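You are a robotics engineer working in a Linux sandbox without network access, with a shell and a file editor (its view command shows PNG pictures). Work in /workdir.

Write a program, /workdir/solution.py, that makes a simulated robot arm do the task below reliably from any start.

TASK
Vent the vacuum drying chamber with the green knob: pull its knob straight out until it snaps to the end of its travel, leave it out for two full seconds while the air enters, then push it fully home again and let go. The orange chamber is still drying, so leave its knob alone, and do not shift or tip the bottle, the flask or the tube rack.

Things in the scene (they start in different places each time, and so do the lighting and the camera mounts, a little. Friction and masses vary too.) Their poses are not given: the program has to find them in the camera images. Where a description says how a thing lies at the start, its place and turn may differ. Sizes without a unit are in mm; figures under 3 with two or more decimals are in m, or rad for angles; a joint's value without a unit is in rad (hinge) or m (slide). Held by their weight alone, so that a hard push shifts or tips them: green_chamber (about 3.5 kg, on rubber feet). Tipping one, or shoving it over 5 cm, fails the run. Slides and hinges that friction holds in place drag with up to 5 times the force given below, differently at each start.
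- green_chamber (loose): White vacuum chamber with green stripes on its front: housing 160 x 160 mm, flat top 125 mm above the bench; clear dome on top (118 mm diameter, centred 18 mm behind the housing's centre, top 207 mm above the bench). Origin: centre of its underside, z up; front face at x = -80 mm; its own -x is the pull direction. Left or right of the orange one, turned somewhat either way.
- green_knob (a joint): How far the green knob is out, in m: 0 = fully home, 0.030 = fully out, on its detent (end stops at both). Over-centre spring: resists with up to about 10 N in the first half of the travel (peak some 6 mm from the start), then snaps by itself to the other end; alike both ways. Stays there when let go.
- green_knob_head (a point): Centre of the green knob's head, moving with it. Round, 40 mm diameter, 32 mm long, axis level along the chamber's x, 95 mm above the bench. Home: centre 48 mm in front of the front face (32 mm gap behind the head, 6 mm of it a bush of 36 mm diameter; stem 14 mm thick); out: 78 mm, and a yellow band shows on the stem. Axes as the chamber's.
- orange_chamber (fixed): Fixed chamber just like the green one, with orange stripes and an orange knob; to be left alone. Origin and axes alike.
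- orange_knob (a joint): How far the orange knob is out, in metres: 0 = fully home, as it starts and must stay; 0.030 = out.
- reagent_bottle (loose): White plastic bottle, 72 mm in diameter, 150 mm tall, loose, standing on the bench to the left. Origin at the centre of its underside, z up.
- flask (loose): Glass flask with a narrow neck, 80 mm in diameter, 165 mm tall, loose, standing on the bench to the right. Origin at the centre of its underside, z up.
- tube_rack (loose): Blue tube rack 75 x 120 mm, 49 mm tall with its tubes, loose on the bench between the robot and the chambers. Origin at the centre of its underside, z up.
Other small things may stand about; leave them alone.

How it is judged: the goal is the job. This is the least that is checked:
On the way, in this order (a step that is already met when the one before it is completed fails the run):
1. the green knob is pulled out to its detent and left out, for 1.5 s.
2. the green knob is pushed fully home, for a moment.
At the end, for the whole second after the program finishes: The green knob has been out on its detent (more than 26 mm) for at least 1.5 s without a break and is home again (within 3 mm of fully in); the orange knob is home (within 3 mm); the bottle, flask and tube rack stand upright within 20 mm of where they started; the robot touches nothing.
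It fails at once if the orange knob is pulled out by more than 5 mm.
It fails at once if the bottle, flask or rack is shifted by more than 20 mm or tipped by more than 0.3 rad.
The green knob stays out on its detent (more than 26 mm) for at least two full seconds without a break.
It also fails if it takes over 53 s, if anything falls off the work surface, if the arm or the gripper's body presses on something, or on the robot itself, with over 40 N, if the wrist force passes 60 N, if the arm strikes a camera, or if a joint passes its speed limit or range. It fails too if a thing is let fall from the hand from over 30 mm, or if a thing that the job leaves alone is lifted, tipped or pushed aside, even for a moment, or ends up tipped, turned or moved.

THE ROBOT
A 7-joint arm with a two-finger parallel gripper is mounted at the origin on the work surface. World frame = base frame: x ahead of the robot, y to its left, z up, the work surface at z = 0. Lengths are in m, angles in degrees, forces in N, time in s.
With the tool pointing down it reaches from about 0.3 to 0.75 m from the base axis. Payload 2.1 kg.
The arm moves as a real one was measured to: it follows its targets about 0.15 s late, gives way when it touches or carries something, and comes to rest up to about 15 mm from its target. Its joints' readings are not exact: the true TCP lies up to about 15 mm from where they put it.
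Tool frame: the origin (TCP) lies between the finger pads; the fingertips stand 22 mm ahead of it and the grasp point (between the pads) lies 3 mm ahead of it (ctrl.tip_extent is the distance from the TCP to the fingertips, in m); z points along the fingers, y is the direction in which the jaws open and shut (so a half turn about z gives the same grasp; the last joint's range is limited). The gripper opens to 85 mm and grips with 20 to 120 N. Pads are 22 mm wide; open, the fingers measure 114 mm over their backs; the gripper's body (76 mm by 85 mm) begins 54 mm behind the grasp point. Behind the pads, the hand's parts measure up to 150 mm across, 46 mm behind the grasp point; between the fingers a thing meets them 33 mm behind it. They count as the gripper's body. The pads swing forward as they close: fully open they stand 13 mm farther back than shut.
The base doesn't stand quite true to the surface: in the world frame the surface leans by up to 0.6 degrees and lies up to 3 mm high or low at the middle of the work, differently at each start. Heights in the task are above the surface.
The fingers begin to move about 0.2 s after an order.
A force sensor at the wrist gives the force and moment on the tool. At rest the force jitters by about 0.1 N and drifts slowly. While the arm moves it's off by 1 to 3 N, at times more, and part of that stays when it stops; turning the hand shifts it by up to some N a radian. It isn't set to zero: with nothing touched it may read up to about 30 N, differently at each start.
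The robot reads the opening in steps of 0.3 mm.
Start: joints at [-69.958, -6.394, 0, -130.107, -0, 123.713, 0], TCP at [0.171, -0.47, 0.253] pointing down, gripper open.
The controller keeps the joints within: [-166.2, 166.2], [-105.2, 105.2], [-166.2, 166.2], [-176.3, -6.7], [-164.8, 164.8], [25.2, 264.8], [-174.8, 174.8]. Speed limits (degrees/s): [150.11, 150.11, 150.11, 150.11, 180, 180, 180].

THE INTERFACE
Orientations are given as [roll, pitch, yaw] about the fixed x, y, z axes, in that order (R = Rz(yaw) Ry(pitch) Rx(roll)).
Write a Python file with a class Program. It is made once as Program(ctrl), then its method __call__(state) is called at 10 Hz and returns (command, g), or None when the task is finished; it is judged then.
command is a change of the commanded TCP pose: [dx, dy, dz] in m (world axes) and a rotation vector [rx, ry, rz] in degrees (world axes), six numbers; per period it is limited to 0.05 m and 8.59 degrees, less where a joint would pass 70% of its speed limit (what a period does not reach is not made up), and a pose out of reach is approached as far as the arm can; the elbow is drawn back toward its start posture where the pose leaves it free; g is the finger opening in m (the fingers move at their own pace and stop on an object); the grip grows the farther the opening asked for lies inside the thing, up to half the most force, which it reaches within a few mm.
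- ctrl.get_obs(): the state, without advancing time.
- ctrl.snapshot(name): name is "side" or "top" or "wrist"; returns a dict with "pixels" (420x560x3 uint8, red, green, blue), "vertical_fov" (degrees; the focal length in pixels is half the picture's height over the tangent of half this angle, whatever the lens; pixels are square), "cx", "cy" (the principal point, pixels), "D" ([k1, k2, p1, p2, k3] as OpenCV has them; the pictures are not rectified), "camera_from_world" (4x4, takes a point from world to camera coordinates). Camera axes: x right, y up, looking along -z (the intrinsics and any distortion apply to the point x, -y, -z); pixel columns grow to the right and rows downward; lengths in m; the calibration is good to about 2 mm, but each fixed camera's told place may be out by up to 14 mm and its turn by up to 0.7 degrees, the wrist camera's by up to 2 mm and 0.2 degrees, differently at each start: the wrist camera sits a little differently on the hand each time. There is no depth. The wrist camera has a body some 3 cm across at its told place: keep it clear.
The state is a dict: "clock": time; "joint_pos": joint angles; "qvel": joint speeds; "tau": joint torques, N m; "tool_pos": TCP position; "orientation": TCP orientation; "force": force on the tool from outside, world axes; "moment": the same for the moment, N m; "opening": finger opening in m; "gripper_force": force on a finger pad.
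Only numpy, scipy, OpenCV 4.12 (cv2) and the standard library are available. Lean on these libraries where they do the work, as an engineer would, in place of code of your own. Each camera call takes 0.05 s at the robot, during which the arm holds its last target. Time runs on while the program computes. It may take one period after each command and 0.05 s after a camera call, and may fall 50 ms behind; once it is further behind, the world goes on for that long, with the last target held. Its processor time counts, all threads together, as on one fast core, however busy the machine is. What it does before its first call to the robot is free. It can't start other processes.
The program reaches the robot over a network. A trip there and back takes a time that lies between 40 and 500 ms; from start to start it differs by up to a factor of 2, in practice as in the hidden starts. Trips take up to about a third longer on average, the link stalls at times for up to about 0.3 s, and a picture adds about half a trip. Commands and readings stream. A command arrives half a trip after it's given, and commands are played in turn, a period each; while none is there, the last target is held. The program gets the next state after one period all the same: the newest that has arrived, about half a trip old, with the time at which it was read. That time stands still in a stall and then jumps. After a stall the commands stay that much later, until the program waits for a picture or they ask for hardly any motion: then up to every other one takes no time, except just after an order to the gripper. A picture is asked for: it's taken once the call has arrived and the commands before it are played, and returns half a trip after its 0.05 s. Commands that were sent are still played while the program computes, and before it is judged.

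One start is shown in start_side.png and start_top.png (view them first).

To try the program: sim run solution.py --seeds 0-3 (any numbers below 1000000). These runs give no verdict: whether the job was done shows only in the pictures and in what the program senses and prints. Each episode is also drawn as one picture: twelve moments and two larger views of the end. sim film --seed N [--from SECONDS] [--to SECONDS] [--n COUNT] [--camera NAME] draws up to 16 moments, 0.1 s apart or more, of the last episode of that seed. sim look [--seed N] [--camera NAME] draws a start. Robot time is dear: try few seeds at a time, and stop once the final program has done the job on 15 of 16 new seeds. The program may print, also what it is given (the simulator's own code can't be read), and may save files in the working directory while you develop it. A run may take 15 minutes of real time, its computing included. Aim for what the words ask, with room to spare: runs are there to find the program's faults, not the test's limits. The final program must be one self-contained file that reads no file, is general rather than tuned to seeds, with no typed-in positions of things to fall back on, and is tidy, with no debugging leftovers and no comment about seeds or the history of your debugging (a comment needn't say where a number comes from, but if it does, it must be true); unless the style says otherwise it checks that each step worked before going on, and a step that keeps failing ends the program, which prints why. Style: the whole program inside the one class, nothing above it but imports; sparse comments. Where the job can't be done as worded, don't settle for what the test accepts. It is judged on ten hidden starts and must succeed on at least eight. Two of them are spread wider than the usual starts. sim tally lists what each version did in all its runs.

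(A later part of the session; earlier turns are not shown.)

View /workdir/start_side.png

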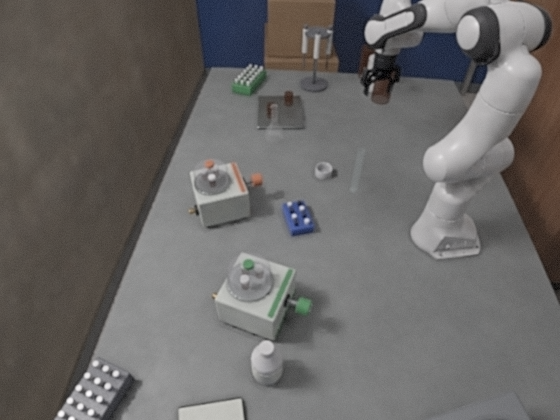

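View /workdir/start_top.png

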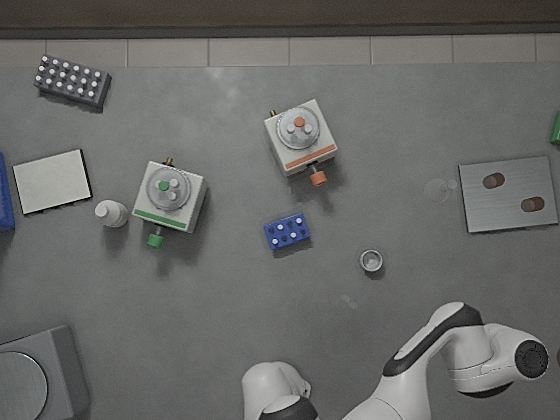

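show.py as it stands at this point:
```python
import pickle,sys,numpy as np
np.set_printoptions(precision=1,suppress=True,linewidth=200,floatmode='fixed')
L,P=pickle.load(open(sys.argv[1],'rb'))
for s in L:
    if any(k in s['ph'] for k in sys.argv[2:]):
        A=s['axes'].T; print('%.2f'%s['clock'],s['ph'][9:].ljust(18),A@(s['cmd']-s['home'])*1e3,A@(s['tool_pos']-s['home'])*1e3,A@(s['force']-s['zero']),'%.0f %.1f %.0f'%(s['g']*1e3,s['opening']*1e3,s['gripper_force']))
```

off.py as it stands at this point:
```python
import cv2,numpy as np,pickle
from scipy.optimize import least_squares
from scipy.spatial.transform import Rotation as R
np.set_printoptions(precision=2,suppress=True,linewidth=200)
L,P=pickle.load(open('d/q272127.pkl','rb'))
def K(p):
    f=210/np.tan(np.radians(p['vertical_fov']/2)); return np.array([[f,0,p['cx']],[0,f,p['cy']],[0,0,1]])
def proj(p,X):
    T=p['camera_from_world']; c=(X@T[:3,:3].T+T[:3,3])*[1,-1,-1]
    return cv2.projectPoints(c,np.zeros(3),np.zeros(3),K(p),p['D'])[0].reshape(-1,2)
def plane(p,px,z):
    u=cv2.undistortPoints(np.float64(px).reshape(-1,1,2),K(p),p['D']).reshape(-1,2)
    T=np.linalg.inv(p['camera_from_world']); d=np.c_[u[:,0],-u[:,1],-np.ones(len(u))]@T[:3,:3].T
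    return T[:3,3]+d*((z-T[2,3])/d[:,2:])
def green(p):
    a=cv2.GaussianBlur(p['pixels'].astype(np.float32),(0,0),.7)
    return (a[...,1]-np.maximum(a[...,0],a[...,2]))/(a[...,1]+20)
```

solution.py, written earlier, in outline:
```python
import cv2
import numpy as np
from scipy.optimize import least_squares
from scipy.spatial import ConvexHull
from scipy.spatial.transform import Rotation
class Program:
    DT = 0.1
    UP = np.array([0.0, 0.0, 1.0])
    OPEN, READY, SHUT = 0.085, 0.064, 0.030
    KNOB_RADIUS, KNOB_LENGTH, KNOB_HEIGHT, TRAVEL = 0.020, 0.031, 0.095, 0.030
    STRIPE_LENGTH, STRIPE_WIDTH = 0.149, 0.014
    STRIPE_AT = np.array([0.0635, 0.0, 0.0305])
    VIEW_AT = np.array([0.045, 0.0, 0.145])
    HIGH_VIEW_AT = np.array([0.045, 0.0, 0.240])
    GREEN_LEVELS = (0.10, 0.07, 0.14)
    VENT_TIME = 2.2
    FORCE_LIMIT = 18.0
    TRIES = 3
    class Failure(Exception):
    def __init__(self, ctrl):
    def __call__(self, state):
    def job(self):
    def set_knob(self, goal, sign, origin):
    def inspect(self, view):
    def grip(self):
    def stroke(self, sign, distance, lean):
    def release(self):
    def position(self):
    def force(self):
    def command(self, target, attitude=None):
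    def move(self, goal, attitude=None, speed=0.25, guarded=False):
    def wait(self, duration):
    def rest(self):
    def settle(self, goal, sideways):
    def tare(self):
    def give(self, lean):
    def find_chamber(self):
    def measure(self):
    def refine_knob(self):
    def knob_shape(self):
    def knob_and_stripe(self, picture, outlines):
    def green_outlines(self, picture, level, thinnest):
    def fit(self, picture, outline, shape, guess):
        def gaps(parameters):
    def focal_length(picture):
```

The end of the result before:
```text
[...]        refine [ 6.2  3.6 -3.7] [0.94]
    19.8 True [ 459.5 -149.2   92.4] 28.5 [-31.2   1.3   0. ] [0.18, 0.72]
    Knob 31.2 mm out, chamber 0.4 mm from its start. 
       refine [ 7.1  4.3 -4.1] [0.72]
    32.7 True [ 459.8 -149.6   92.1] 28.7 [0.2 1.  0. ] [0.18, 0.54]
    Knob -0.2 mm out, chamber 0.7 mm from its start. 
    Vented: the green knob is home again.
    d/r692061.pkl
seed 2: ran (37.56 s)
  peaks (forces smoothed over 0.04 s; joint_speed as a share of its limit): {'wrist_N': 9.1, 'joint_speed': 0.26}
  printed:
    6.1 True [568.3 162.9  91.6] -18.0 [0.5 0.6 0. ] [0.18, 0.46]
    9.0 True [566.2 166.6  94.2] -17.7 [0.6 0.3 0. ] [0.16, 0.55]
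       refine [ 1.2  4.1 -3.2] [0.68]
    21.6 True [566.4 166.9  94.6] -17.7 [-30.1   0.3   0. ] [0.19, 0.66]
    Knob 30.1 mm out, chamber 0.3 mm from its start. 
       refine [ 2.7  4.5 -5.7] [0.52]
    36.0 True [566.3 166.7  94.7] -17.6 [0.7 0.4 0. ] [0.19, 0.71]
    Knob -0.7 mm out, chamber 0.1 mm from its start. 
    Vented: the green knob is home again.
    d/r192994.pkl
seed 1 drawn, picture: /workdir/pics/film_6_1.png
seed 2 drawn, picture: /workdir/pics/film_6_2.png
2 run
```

```bash
cd /workdir; python3 show.py d/r192994.pkl grip stroke release; cat > t4.py <<'E'
import pickle,numpy as np,cv2,sys
from solution import Program
from off import proj
np.set_printoptions(precision=1,suppress=True)
rows=[]
for f in sys.argv[1:]:
  L,P=pickle.load(open(f,'rb'))
  class C:
    def get_obs(s): return L[0]
    def snapshot(s,n): return s.p
  c=C(); g=Program(c); ims=[]
  for i in (2,4):
    c.p=P[i]; g.measure(); k=g.knob; p=c.p=P[i+1]; g.refine_knob(); print(g.axes.T@(g.knob-k)*1e3)
    im=cv2.resize(p['pixels'][...,::-1],None,fx=3,fy=3,interpolation=cv2.INTER_CUBIC)
    for kk,col in((k,(255,0,0)),(g.knob,(0,0,255))):
        q=(proj(p,kk+g.knob_shape()@g.axes.T)+.5)*3-.5; cv2.polylines(im,[cv2.convexHull(np.int32(q.round()))],True,col,1)
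    ims.append(im[500:1200,480:1280])
  rows.append(np.hstack(ims))
cv2.imwrite('m.png',np.vstack(rows))
E
python3 t4.py d/r692061.pkl d/r192994.pkl
```

View /workdir/m.png

```text
9.01 grip/move          [ 46.7  -3.0 139.5] [ 49.7  -4.6 139.6] [ 0.2 -1.4 -7.0] 64 85.1 0
9.30 grip/move          [ 42.5  -2.7 131.5] [ 49.7  -4.6 139.6] [ 0.3 -1.5 -7.1] 64 85.1 0
9.41 grip/move          [ 36.2  -2.2 119.2] [ 49.7  -4.5 139.6] [ 0.2 -1.5 -7.0] 64 85.1 0
9.51 grip/move          [ 28.5  -1.7 104.2] [ 49.1  -4.2 139.0] [ 0.7 -2.0 -6.4] 64 82.7 0
9.61 grip/move          [20.2 -1.1 88.1] [ 46.2  -3.6 133.8] [ 1.2 -2.1 -6.0] 64 69.5 0
9.62 grip/move          [12.5 -0.6 73.1] [ 45.8  -3.5 133.1] [ 0.8 -1.8 -6.2] 64 68.1 0
9.81 grip/move          [ 6.1 -0.1 60.8] [ 32.2  -2.3 107.2] [ 0.2 -1.9 -9.1] 64 64.1 0
9.90 grip/move          [ 2.0  0.2 52.8] [27.9 -2.0 98.6] [ 0.5 -1.6 -6.9] 64 64.1 0
10.01 grip/move          [ 0.6  0.3 50.0] [23.2 -2.0 89.3] [ 0.2 -1.0 -5.1] 64 64.1 0
10.11 grip/rest/wait     [ 0.6  0.3 50.0] [15.0 -2.1 75.6] [ 0.9 -2.0 -6.9] 64 64.1 0
10.20 grip/rest/wait     [ 0.6  0.3 50.0] [ 7.2 -1.9 62.7] [-0.4 -2.3 -7.5] 64 64.1 0
10.31 grip/rest/wait     [ 0.6  0.3 50.0] [ 1.1 -1.5 51.9] [ 0.3 -1.5 -8.3] 64 64.1 0
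10.41 grip/rest/wait     [ 0.6  0.3 50.0] [-0.4 -1.5 48.3] [-0.3 -1.5 -7.4] 64 64.1 0
10.51 grip/rest          [ 0.6  0.3 50.0] [ 0.6 -1.8 48.3] [ 0.3 -1.3 -7.1] 64 64.1 0
10.61 grip/rest          [ 0.6  0.3 50.0] [ 1.2 -2.2 48.4] [ 0.4 -1.6 -7.1] 64 64.1 0
10.71 grip/rest          [ 0.6  0.3 50.0] [ 1.3 -2.2 48.4] [ 0.5 -1.1 -7.0] 64 64.1 0
10.79 grip/rest          [ 0.6  0.3 50.0] [ 1.1 -2.0 48.4] [ 0.3 -1.4 -7.0] 64 64.1 0
10.90 grip/rest          [ 0.6  0.3 50.0] [ 1.0 -1.8 48.4] [ 0.4 -1.4 -6.9] 64 64.1 0
11.00 grip/rest          [ 0.6  0.3 50.0] [ 1.1 -1.9 48.4] [ 0.4 -1.4 -7.1] 64 64.1 0
11.10 grip/rest          [ 0.6  0.3 50.0] [ 1.1 -1.9 48.3] [ 0.3 -1.4 -7.0] 64 64.1 0
11.21 grip/rest          [ 0.6  0.3 50.0] [ 1.1 -1.9 48.3] [ 0.4 -1.6 -6.9] 64 64.1 0
11.30 grip/rest          [ 0.6  0.3 50.0] [ 1.1 -1.9 48.3] [ 0.3 -1.4 -6.9] 64 64.1 0
11.41 grip/rest          [ 0.6  0.3 50.0] [ 1.1 -1.9 48.3] [ 0.3 -1.5 -6.8] 64 64.1 0
11.51 grip/rest          [ 0.6  0.3 50.0] [ 1.1 -1.9 48.3] [ 0.3 -1.5 -6.9] 64 64.1 0
11.61 grip/rest          [ 0.6  0.3 50.0] [ 1.1 -1.9 48.3] [ 0.2 -1.4 -6.9] 64 64.1 0
11.71 grip/settle/move   [ 0.9  3.1 49.3] [ 1.1 -1.9 48.3] [ 0.4 -1.5 -6.9] 64 64.1 0
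12.07 grip/settle/move   [ 1.2  5.9 48.6] [ 1.1 -1.9 48.2] [ 0.4 -1.5 -6.9] 64 64.1 0
12.17 grip/settle/rest/wait [ 1.2  5.9 48.6] [ 1.1 -1.8 48.3] [ 0.5 -1.3 -7.2] 64 64.1 0
12.27 grip/settle/rest/wait [ 1.2  5.9 48.6] [ 0.6 -0.7 48.3] [ 0.9 -1.9 -6.9] 64 64.1 0
12.36 grip/settle/rest/wait [ 1.2  5.9 48.6] [-0.3  1.3 48.4] [ 0.2 -1.0 -6.8] 64 64.1 0
12.46 grip/settle/rest/wait [ 1.2  5.9 48.6] [-1.1  2.7 48.5] [ 0.4 -1.3 -7.0] 64 64.1 0
12.57 grip/settle/rest   [ 1.2  5.9 48.6] [-1.0  2.5 48.5] [ 0.4 -1.4 -7.3] 64 64.1 0
12.67 grip/tare          [ 1.2  5.9 48.6] [-0.6  1.9 48.5] [ 0.3 -1.7 -7.0] 64 64.1 0
12.76 grip/tare          [ 1.2  5.9 48.6] [-0.4  1.8 48.5] [ 0.3 -1.7 -6.9] 64 64.1 0
12.87 grip/move          [ 1.2  5.9 47.7] [-0.5  1.9 48.5] [-0.1  0.2  0.1] 64 64.1 0
12.96 grip/move          [ 1.2  5.9 44.8] [-0.6  2.0 48.5] [ 0.3  0.0 -0.2] 64 64.1 0
13.06 grip/move          [ 1.2  5.9 40.4] [-0.6  2.1 48.5] [ 0.1 -0.0 -0.2] 64 64.1 0
13.17 grip/move          [ 1.2  5.9 34.6] [-0.6  2.0 48.4] [ 0.1 -0.0  0.0] 64 64.1 0
13.27 grip/move          [ 1.2  5.9 28.0] [-0.6  2.0 47.7] [-0.1  0.6  0.2] 64 64.1 0
13.37 grip/move          [ 1.2  5.9 21.2] [-0.5  2.1 44.7] [0.2 0.2 0.1] 64 64.1 0
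13.45 grip/move          [ 1.2  5.9 14.7] [-0.3  2.3 40.3] [-0.2  0.0  0.2] 64 64.1 0
13.56 grip/move          [1.2 5.9 8.9] [-0.1  2.5 32.6] [0.1 0.4 0.0] 64 64.1 0
13.66 grip/move          [1.2 5.9 4.4] [-0.0  2.6 25.0] [ 0.4  0.0 -0.0] 64 64.1 0
13.77 grip/move          [1.2 5.9 1.6] [ 0.1  2.8 17.2] [ 0.1  0.3 -0.7] 64 64.1 0
13.85 grip/move          [1.2 5.9 0.6] [ 0.2  2.9 12.0] [ 0.4 -0.3 -0.6] 64 64.1 0
13.97 grip/rest/wait     [1.2 5.9 0.6] [0.4 3.1 6.1] [-0.2  0.3 -0.0] 64 64.1 0
14.06 grip/rest/wait     [1.2 5.9 0.6] [0.5 3.2 3.0] [ 0.2  0.1 -0.2] 64 64.1 0
14.17 grip/rest/wait     [1.2 5.9 0.6] [0.7 3.3 1.1] [ 0.6  0.3 -0.1] 64 64.1 0
14.26 grip/rest/wait     [1.2 5.9 0.6] [0.8 3.4 0.9] [0.2 0.3 0.1] 64 64.1 0
14.37 grip/tare          [1.2 5.9 0.6] [0.9 3.5 1.0] [ 0.2  0.3 -0.3] 64 64.1 0
14.47 grip/tare          [1.2 5.9 0.6] [0.9 3.5 1.0] [ 0.1  0.3 -0.1] 64 64.1 0
14.57 grip               [1.2 5.9 0.6] [0.9 3.5 1.0] [ 0.1  0.0 -0.0] 52 64.1 0
14.67 grip               [1.2 5.9 0.6] [0.9 3.5 1.0] [0.1 0.2 0.1] 49 64.1 0
14.77 grip               [1.2 5.9 0.6] [0.9 3.5 1.0] [ 0.1 -0.0 -0.0] 47 64.1 0
14.87 grip               [1.2 5.9 0.6] [0.9 3.5 1.0] [ 0.1 -0.0 -0.1] 44 62.7 0
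14.97 grip               [1.2 5.9 0.6] [0.9 3.5 1.0] [-0.0 -0.0 -0.1] 41 50.9 0
15.06 grip               [1.2 5.9 0.6] [0.9 3.5 1.0] [-0.0 -0.0 -0.0] 39 48.8 0
15.17 grip               [1.2 5.9 0.6] [0.9 3.5 1.0] [-0.1  0.1 -0.1] 36 45.4 0
15.27 grip               [1.2 5.9 0.6] [0.9 3.5 1.0] [-0.1  0.1 -0.1] 30 42.7 0
15.36 grip               [1.2 5.9 0.6] [0.7 4.6 1.1] [-0.4  0.4 -0.0] 30 40.7 0
15.47 grip               [1.2 5.8 1.3] [0.7 4.8 1.2] [-2.8 -1.2  5.1] 30 38.6 59
15.56 grip               [1.2 5.8 1.8] [0.7 4.8 1.3] [-2.7 -1.0  4.2] 30 38.6 60
15.67 grip               [1.2 5.7 2.4] [0.7 4.8 1.3] [-2.5 -0.8  4.3] 30 38.6 60
15.76 stroke             [-0.3  5.7  2.5] [0.7 4.8 1.3] [-2.7 -0.8  4.3] 30 38.6 60
15.86 stroke             [-1.8  5.7  2.5] [0.7 4.8 1.3] [-2.7 -0.8  3.9] 30 38.6 60
15.97 stroke             [-3.3  5.7  2.5] [0.7 4.9 1.3] [-2.2 -1.0  3.5] 30 38.6 60
16.07 stroke             [-4.8  5.6  2.5] [0.7 4.9 1.3] [-2.0 -1.3  3.5] 30 38.6 60
16.17 stroke             [-6.3  5.5  2.5] [0.7 4.9 1.3] [-1.0 -1.4  3.1] 30 38.6 60
16.25 stroke             [-7.8  5.4  2.5] [0.6 4.9 1.3] [ 0.1 -1.2  2.6] 30 38.6 60
16.36 stroke             [-9.3  5.4  2.5] [0.5 4.9 1.3] [ 1.5 -0.9  2.1] 30 38.6 60
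16.47 stroke             [-10.8   5.3   2.4] [0.5 4.9 1.2] [ 2.6 -1.1  1.7] 30 38.6 60
16.57 stroke             [-12.3   5.2   2.3] [0.4 4.9 1.2] [ 3.8 -1.1  1.6] 30 38.6 60
16.66 stroke             [-13.8   5.2   2.1] [0.4 5.0 1.2] [ 4.8 -0.8  1.2] 30 38.6 60
16.75 stroke             [-15.3   5.2   2.0] [0.3 5.0 1.2] [ 5.2 -1.1  1.4] 30 38.6 60
16.79 stroke             [-16.8   5.1   1.8] [0.1 5.0 1.2] [ 5.5 -1.2  1.2] 30 38.6 60
16.97 stroke             [-18.3   5.0   1.6] [-1.2  5.1  1.2] [ 6.5 -1.2  0.9] 30 38.6 60
17.07 stroke             [-19.8   5.0   1.3] [-1.5  5.1  1.2] [ 6.4 -0.7  0.5] 30 38.6 60
17.17 stroke             [-21.3   5.0   1.2] [-1.8  5.1  1.2] [ 6.5 -1.1  1.1] 30 38.6 60
17.26 stroke             [-22.8   4.9   1.0] [-2.4  5.1  1.2] [ 7.1 -0.9  1.1] 30 38.6 60
17.37 stroke             [-24.3   4.9   0.8] [-3.4  5.2  1.2] [ 7.4 -0.6  1.2] 30 38.6 60
17.47 stroke             [-25.8   4.9   0.6] [-4.4  5.2  1.2] [ 7.8 -1.2  0.8] 30 38.6 60
17.57 stroke             [-27.3   4.8   0.5] [-5.4  5.2  1.2] [ 8.3 -0.9  1.4] 30 38.6 60
17.66 stroke             [-28.8   4.8   0.4] [-6.5  5.3  1.2] [ 8.1 -1.2  1.6] 30 38.6 60
17.77 stroke             [-30.3   4.7   0.2] [-7.9  5.3  1.2] [ 8.1 -1.2  1.4] 30 38.6 60
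17.87 stroke             [-31.8   4.7   0.2] [-9.5  5.4  1.2] [ 7.9 -0.9  2.2] 30 38.6 60
17.96 stroke             [-33.3   4.6   0.2] [-11.1   5.4   1.2] [ 7.3 -1.1  2.2] 30 38.6 60
18.07 stroke             [-34.8   4.6   0.2] [-13.6   5.4   1.2] [ 6.5 -0.8  3.1] 30 38.6 60
18.16 stroke             [-36.3   4.6   0.2] [-16.2   5.5   1.2] [ 5.4 -0.8  3.3] 30 38.6 60
18.27 stroke             [-37.8   4.6   0.2] [-19.9   5.5   1.2] [ 2.7 -0.5  4.0] 30 38.6 60
18.37 stroke             [-38.8   4.6   0.4] [-23.7   5.6   1.1] [ 1.4 -0.6  4.5] 30 38.6 60
18.47 stroke             [-39.8   4.6   0.4] [-27.1   5.6   1.1] [1.6 0.5 3.5] 30 38.6 60
18.57 stroke             [-40.8   4.6   0.4] [-28.7   5.6   1.0] [2.4 0.6 2.6] 30 38.6 60
18.67 release            [-29.6   7.2   2.9] [-29.0   5.7   1.0] [3.1 0.5 3.0] 30 38.6 60
18.77 release            [-29.6   7.2   2.9] [-29.4   5.7   1.0] [3.6 0.6 2.8] 64 38.6 60
18.86 release            [-29.6   7.2   2.9] [-29.8   5.7   1.0] [4.3 0.5 2.6] 64 38.6 60
18.95 release            [-29.6   7.2   2.9] [-29.8   5.7   0.9] [4.9 0.7 2.3] 64 38.6 60
18.97 release            [-29.6   7.2   2.9] [-29.8   5.7   1.0] [4.7 0.6 2.1] 64 38.6 60
19.17 release            [-29.6   7.2   2.9] [-29.5   5.8   1.2] [ 0.1 -0.0  0.8] 64 38.6 60
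19.27 release            [-29.6   7.2   2.9] [-29.4   5.8   1.1] [0.1 0.0 0.4] 64 49.5 0
19.36 release/move       [-29.6   7.2   6.2] [-29.4   5.8   1.1] [-0.1 -0.0 -0.1] 64 62.7 0
19.47 release/move       [-29.6   7.2  15.6] [-29.4   5.8   1.1] [ 0.1  0.0 -0.1] 64 64.1 0
19.57 release/move       [-29.6   7.2  29.8] [-29.4   5.8   1.2] [-0.0  0.0 -0.1] 64 64.1 0
19.66 release/move       [-29.6   7.2  46.4] [-29.4   5.8   1.1] [ 0.1  0.0 -0.1] 64 64.1 0
19.77 release/move       [-29.6   7.2  63.1] [-29.3   5.9   1.3] [-0.0 -0.1 -0.3] 64 64.1 0
19.87 release/move       [-29.6   7.2  77.2] [-27.5   7.1   3.9] [-0.6  0.1 -1.3] 64 64.1 0
19.95 release/move       [-29.6   7.2  86.7] [-24.6   9.2  10.6] [ 0.3  0.3 -2.1] 64 64.1 0
20.06 release/move       [-29.6   7.2  90.0] [-22.0  10.8  25.8] [-0.3  0.0 -0.5] 64 64.1 0
23.77 grip/move          [ 42.1   1.2 143.7] [ 47.1   0.1 145.3] [ 0.0 -0.2  0.1] 64 85.1 0
23.88 grip/move          [ 35.5   1.3 135.4] [ 47.1   0.1 145.3] [-0.1 -0.5  0.1] 64 85.1 0
23.98 grip/move          [ 25.6   1.4 122.9] [ 47.0   0.1 145.2] [-0.1 -0.6  0.1] 64 85.1 0
24.07 grip/move          [ 13.3   1.5 107.4] [ 46.3   0.6 144.5] [ 0.7 -0.5  0.6] 64 82.7 0
24.18 grip/move          [ 0.3  1.6 91.0] [ 41.8   0.9 139.2] [1.2 0.7 1.5] 64 69.5 0
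24.24 grip/move          [-11.9   1.7  75.5] [ 35.0   0.1 131.7] [ 0.5 -0.6  1.3] 64 64.1 0
24.37 grip/move          [-21.9   1.8  62.9] [ 20.5  -0.1 111.8] [-0.4 -0.7 -0.0] 64 64.1 0
24.46 grip/move          [-28.4   1.8  54.7] [10.0  0.6 95.4] [ 0.4 -0.9  0.6] 64 64.1 0
24.57 grip/move          [-30.7   1.8  51.9] [-3.1  1.6 75.9] [ 0.6 -1.0 -0.7] 64 64.1 0
24.68 grip/rest/wait     [-30.7   1.8  51.9] [-15.3   2.4  59.6] [-0.1 -0.6 -1.5] 64 64.1 0
24.77 grip/rest/wait     [-30.7   1.8  51.9] [-22.9   2.4  50.3] [-0.6  0.4 -1.5] 64 64.1 0
24.88 grip/rest/wait     [-30.7   1.8  51.9] [-27.2   1.9  45.9] [-0.3  0.1 -0.5] 64 64.1 0
24.98 grip/rest/wait     [-30.7   1.8  51.9] [-27.8   1.5  46.8] [-0.4  0.3 -0.3] 64 64.1 0
25.06 grip/rest          [-30.7   1.8  51.9] [-27.5   1.7  48.7] [-0.4  0.1 -0.3] 64 64.1 0
25.06 grip/rest          [-30.7   1.8  51.9] [-27.5   1.7  48.7] [-0.4  0.1 -0.3] 64 64.1 0
25.27 grip/settle/move   [-30.5   3.3  49.4] [-27.7   1.5  49.7] [ 0.1 -0.4 -0.4] 64 64.1 0
25.62 grip/settle/move   [-30.3   4.8  47.0] [-28.0   1.3  49.4] [-0.1 -0.3 -0.3] 64 64.1 0
25.72 grip/settle/rest/wait [-30.3   4.8  47.0] [-28.0   1.3  49.4] [ 0.0 -0.2 -0.0] 64 64.1 0
25.82 grip/settle/rest/wait [-30.3   4.8  47.0] [-28.2   1.2  49.0] [-0.1 -0.3  0.0] 64 64.1 0
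25.93 grip/settle/rest/wait [-30.3   4.8  47.0] [-28.9   1.4  48.1] [ 0.4 -0.1 -0.2] 64 64.1 0
26.02 grip/settle/rest/wait [-30.3   4.8  47.0] [-29.4   1.8  47.6] [-0.0 -0.1  0.1] 64 64.1 0
26.12 grip/tare          [-30.3   4.8  47.0] [-29.5   2.0  47.5] [ 0.1 -0.2 -0.1] 64 64.1 0
26.22 grip/tare          [-30.3   4.8  47.0] [-29.5   2.0  47.5] [ 0.0 -0.2 -0.1] 64 64.1 0
26.32 grip/move          [-30.3   4.8  46.0] [-29.5   2.0  47.5] [-0.0 -0.0  0.0] 64 64.1 0
26.37 grip/move          [-30.3   4.8  43.2] [-29.5   2.0  47.5] [ 0.0 -0.0 -0.2] 64 64.1 0
26.37 grip/move          [-30.3   4.8  38.7] [-29.5   2.0  47.5] [ 0.0 -0.0 -0.2] 64 64.1 0
26.62 grip/move          [-30.3   4.8  33.0] [-29.5   2.0  47.4] [ 0.1 -0.1 -0.1] 64 64.1 0
26.72 grip/move          [-30.3   4.8  26.4] [-29.8   1.8  47.0] [ 0.1 -0.1  0.1] 64 64.1 0
26.82 grip/move          [-30.3   4.8  19.6] [-30.3   1.5  45.3] [-0.1 -0.1  0.9] 64 64.1 0
26.93 grip/move          [-30.3   4.8  13.0] [-30.8   1.2  41.3] [-0.8 -0.2 -0.2] 64 64.1 0
27.02 grip/move          [-30.3   4.8   7.3] [-31.2   1.0  35.8] [-0.4  0.3 -0.5] 64 64.1 0
27.12 grip/move          [-30.3   4.8   2.8] [-31.4   1.0  28.0] [-0.2  0.6 -0.6] 64 64.1 0
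27.22 grip/move          [-30.3   4.8  -0.0] [-31.4   1.2  21.3] [ 0.4  0.3 -0.9] 64 64.1 0
27.32 grip/move          [-30.3   4.8  -1.0] [-31.3   1.4  13.8] [-0.1  0.3 -0.3] 64 64.1 0
27.43 grip/rest/wait     [-30.3   4.8  -1.0] [-31.2   1.6   7.9] [-0.9 -0.1 -0.2] 64 64.1 0
27.52 grip/rest/wait     [-30.3   4.8  -1.0] [-31.1   1.8   3.6] [ 0.0  0.4 -0.4] 64 64.1 0
27.62 grip/rest/wait     [-30.3   4.8  -1.0] [-30.9   2.0   0.6] [-0.3 -0.3 -0.5] 64 64.1 0
27.72 grip/rest/wait     [-30.3   4.8  -1.0] [-30.8   2.1  -0.7] [-0.1  0.4  0.0] 64 64.1 0
27.82 grip/settle/move   [-28.8   6.0  -2.4] [-30.6   2.2  -0.7] [ 0.0  0.2 -0.0] 64 64.1 0
27.93 grip/settle/move   [-27.4   7.1  -3.7] [-30.6   2.3  -0.6] [-0.1  0.2 -0.0] 64 64.1 0
28.02 grip/settle/rest/wait [-27.4   7.1  -3.7] [-30.6   2.3  -0.6] [-0.1  0.2  0.1] 64 64.1 0
28.12 grip/settle/rest/wait [-27.4   7.1  -3.7] [-30.5   2.3  -0.6] [-0.1  0.1 -0.0] 64 64.1 0
28.23 grip/settle/rest/wait [-27.4   7.1  -3.7] [-30.3   2.5  -0.7] [0.2 0.1 0.4] 64 64.1 0
28.32 grip/settle/rest/wait [-27.4   7.1  -3.7] [-30.1   2.7  -1.5] [-0.1 -0.1  0.2] 64 64.1 0
28.36 grip/settle/rest/wait [-27.4   7.1  -3.7] [-30.1   2.8  -1.9] [-0.1  0.0  0.2] 64 64.1 0
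28.52 grip/settle/move   [-26.2   8.0  -4.1] [-30.0   2.9  -2.8] [ 0.1  0.0 -0.1] 64 64.1 0
28.61 grip/settle/move   [-25.0   8.9  -4.6] [-30.0   2.9  -2.8] [ 0.1  0.1 -0.0] 64 64.1 0
28.73 grip/settle/rest/wait [-25.0   8.9  -4.6] [-30.0   2.9  -2.8] [0.1 0.1 0.2] 64 64.1 0
28.82 grip/settle/rest/wait [-25.0   8.9  -4.6] [-29.9   3.0  -2.7] [0.2 0.1 0.0] 64 64.1 0
28.92 grip/settle/rest/wait [-25.0   8.9  -4.6] [-29.7   3.1  -2.7] [-0.2  0.0  0.0] 64 64.1 0
29.02 grip/settle/rest/wait [-25.0   8.9  -4.6] [-29.1   3.6  -2.7] [-0.1 -0.0 -0.1] 64 64.1 0
29.12 grip/settle/rest   [-25.0   8.9  -4.6] [-28.6   4.0  -3.0] [ 0.0 -0.1 -0.1] 64 64.1 0
29.23 grip/tare          [-25.0   8.9  -4.6] [-28.5   4.1  -3.3] [ 0.0 -0.4  0.1] 64 64.1 0
29.32 grip/tare          [-25.0   8.9  -4.6] [-28.5   4.1  -3.4] [-0.1 -0.1 -0.2] 64 64.1 0
29.43 grip               [-25.0   8.9  -4.6] [-28.5   4.1  -3.3] [ 0.0 -0.0  0.1] 52 64.1 0
29.52 grip               [-25.0   8.9  -4.6] [-28.5   4.2  -3.3] [-0.2 -0.1  0.0] 49 64.1 0
29.61 grip               [-25.0   8.9  -4.6] [-28.5   4.2  -3.3] [-0.1 -0.1  0.1] 47 64.1 0
29.72 grip               [-25.0   8.9  -4.6] [-28.5   4.2  -3.3] [-0.3  0.0  0.1] 44 64.1 0
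29.82 grip               [-25.0   8.9  -4.6] [-28.5   4.2  -3.3] [-0.1  0.1  0.1] 41 59.3 0
29.93 grip               [-25.0   8.9  -4.6] [-28.5   4.2  -3.3] [-0.1 -0.1  0.1] 39 49.5 0
30.02 grip               [-25.0   8.9  -4.6] [-28.5   4.2  -3.3] [-0.2 -0.3 -0.0] 36 46.8 0
30.12 grip               [-25.0   8.9  -4.6] [-28.5   4.2  -3.3] [-0.2 -0.1  0.0] 30 44.1 0
30.23 grip               [-25.0   8.9  -4.6] [-28.4   4.7  -3.1] [-0.9  1.1  0.3] 30 41.4 0
30.32 grip               [-25.0   8.8  -4.2] [-28.6   5.4  -2.9] [-2.2 -1.6  3.3] 30 39.3 29
30.41 grip               [-25.0   8.6  -3.4] [-28.6   5.5  -2.9] [-4.3 -2.2  6.0] 30 38.6 59
30.52 grip               [-25.0   8.4  -2.5] [-28.6   5.5  -2.9] [-4.3 -2.1  6.2] 30 38.6 59
30.62 stroke             [-23.5   8.2  -2.2] [-28.6   5.5  -2.9] [-4.4 -2.1  6.1] 30 38.6 59
30.63 stroke             [-22.0   7.9  -1.8] [-28.6   5.5  -2.9] [-4.5 -2.1  6.1] 30 38.6 59
30.63 stroke             [-20.5   7.7  -1.5] [-28.6   5.5  -2.9] [-4.5 -2.1  6.1] 30 38.6 59
30.92 stroke             [-19.0   7.5  -1.3] [-28.5   5.5  -2.8] [-4.1 -1.9  5.0] 30 38.6 59
31.02 stroke             [-17.5   7.3  -1.0] [-28.5   5.5  -2.8] [-4.2 -2.0  5.1] 30 38.6 59
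31.12 stroke             [-16.0   7.2  -0.9] [-28.5   5.5  -2.8] [-4.9 -1.7  4.9] 30 38.6 59
31.22 stroke             [-14.5   7.1  -0.7] [-28.4   5.5  -2.7] [-6.0 -1.6  4.6] 30 38.6 59
31.32 stroke             [-13.0   7.0  -0.7] [-28.2   5.4  -2.7] [-5.8 -0.9  2.9] 30 38.6 60
31.43 stroke             [-11.5   7.0  -0.8] [-28.1   5.4  -2.6] [-6.0 -0.1  1.5] 30 38.6 60
31.52 stroke             [-10.0   7.0  -1.2] [-27.9   5.4  -2.5] [-6.0  0.7 -0.2] 30 38.6 60
31.62 stroke             [-8.5  7.0 -1.7] [-27.7   5.4  -2.5] [-6.5  0.5 -0.6] 30 38.6 60
31.71 stroke             [-7.0  7.0 -2.0] [-27.1   5.4  -2.4] [-7.0  0.5 -0.3] 30 38.6 60
31.82 stroke             [-5.5  7.0 -2.4] [-26.1   5.4  -2.4] [-7.7  0.2 -0.1] 30 38.6 60
31.93 stroke             [-4.0  7.0 -2.7] [-25.2   5.4  -2.4] [-8.5  0.1  0.4] 30 38.6 60
32.02 stroke             [-2.5  7.0 -2.9] [-24.3   5.4  -2.4] [-9.2 -0.4  0.9] 30 38.6 60
32.12 stroke             [-1.0  7.0 -3.1] [-23.1   5.4  -2.3] [-9.2 -1.0  1.1] 30 38.6 60
32.23 stroke             [ 0.5  6.9 -3.2] [-21.7   5.4  -2.3] [-9.1 -1.0  1.8] 30 38.6 60
32.32 stroke             [ 2.0  6.9 -3.2] [-20.1   5.3  -2.3] [-8.6 -0.7  1.8] 30 38.6 60
32.42 stroke             [ 3.5  6.9 -3.3] [-17.7   5.3  -2.3] [-7.7 -1.1  1.7] 30 38.6 60
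32.48 stroke             [ 5.0  6.8 -3.4] [-16.4   5.3  -2.3] [-7.0 -1.1  1.6] 30 38.6 60
32.61 stroke             [ 6.5  6.7 -3.6] [-11.8   5.2  -2.3] [-4.2 -1.1  0.9] 30 38.6 60
32.73 stroke             [ 8.0  6.7 -3.9] [-7.1  5.1 -2.3] [-2.4 -0.8  0.9] 30 38.6 60
32.82 stroke             [ 9.0  6.7 -4.0] [-3.7  5.1 -2.4] [-1.9 -0.8  1.3] 30 38.6 60
32.92 stroke             [10.0  6.5 -4.1] [-1.3  5.1 -2.4] [-2.8 -1.8  2.0] 30 38.6 60
33.01 stroke             [11.0  6.4 -4.1] [-0.3  5.0 -2.4] [-2.7 -1.6  2.0] 30 38.6 60
33.12 release            [ 2.7  9.1 -3.3] [ 0.3  5.0 -2.4] [-3.4 -1.4  1.9] 30 38.6 60
33.22 release            [ 2.7  9.1 -3.3] [ 1.0  4.9 -2.4] [-3.8 -1.4  2.2] 64 38.6 60
33.33 release            [ 2.7  9.1 -3.3] [ 1.8  4.9 -2.4] [-5.4 -1.2  3.4] 64 38.6 60
33.42 release            [ 2.7  9.1 -3.3] [ 1.8  4.9 -2.4] [-5.4 -1.3  3.0] 64 38.6 60
33.52 release            [ 2.7  9.1 -3.3] [ 1.8  4.8 -2.4] [-6.0 -1.0  3.1] 64 38.6 60
33.61 release            [ 2.7  9.1 -3.3] [ 1.7  5.0 -2.4] [-3.4 -2.8  2.5] 64 38.6 60
33.73 release            [ 2.7  9.1 -3.3] [ 1.7  5.0 -2.4] [-3.4 -2.8  2.4] 64 38.6 60
33.83 release/move       [2.7 9.1 0.3] [ 1.7  5.1 -2.9] [-0.4  0.5 -0.1] 64 50.9 0
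33.92 release/move       [ 2.7  9.1 10.4] [ 1.8  5.1 -2.8] [-0.4  0.2 -0.1] 64 63.7 0
34.02 release/move       [ 2.7  9.1 25.5] [ 1.9  5.2 -2.7] [-0.1  0.1  0.0] 64 64.1 0
34.12 release/move       [ 2.7  9.1 43.4] [ 1.9  5.2 -2.7] [-0.1  0.3 -0.0] 64 64.1 0
34.22 release/move       [ 2.7  9.1 61.2] [ 1.9  5.2 -2.7] [ 0.0  0.3 -0.2] 64 64.1 0
34.33 release/move       [ 2.7  9.1 76.3] [ 2.6  5.7 -2.1] [-0.3 -0.0 -0.0] 64 64.1 0
34.42 release/move       [ 2.7  9.1 86.5] [5.0 7.4 0.4] [-1.1  0.3 -0.6] 64 64.1 0
34.47 release/move       [ 2.7  9.1 90.0] [7.1 8.8 3.5] [-0.1  0.2 -1.5] 64 64.1 0
[ 6.2  3.6 -3.7]
[ 7.1  4.3 -4.1]
[ 1.2  4.1 -3.2]
[ 2.7  4.5 -5.7]
```

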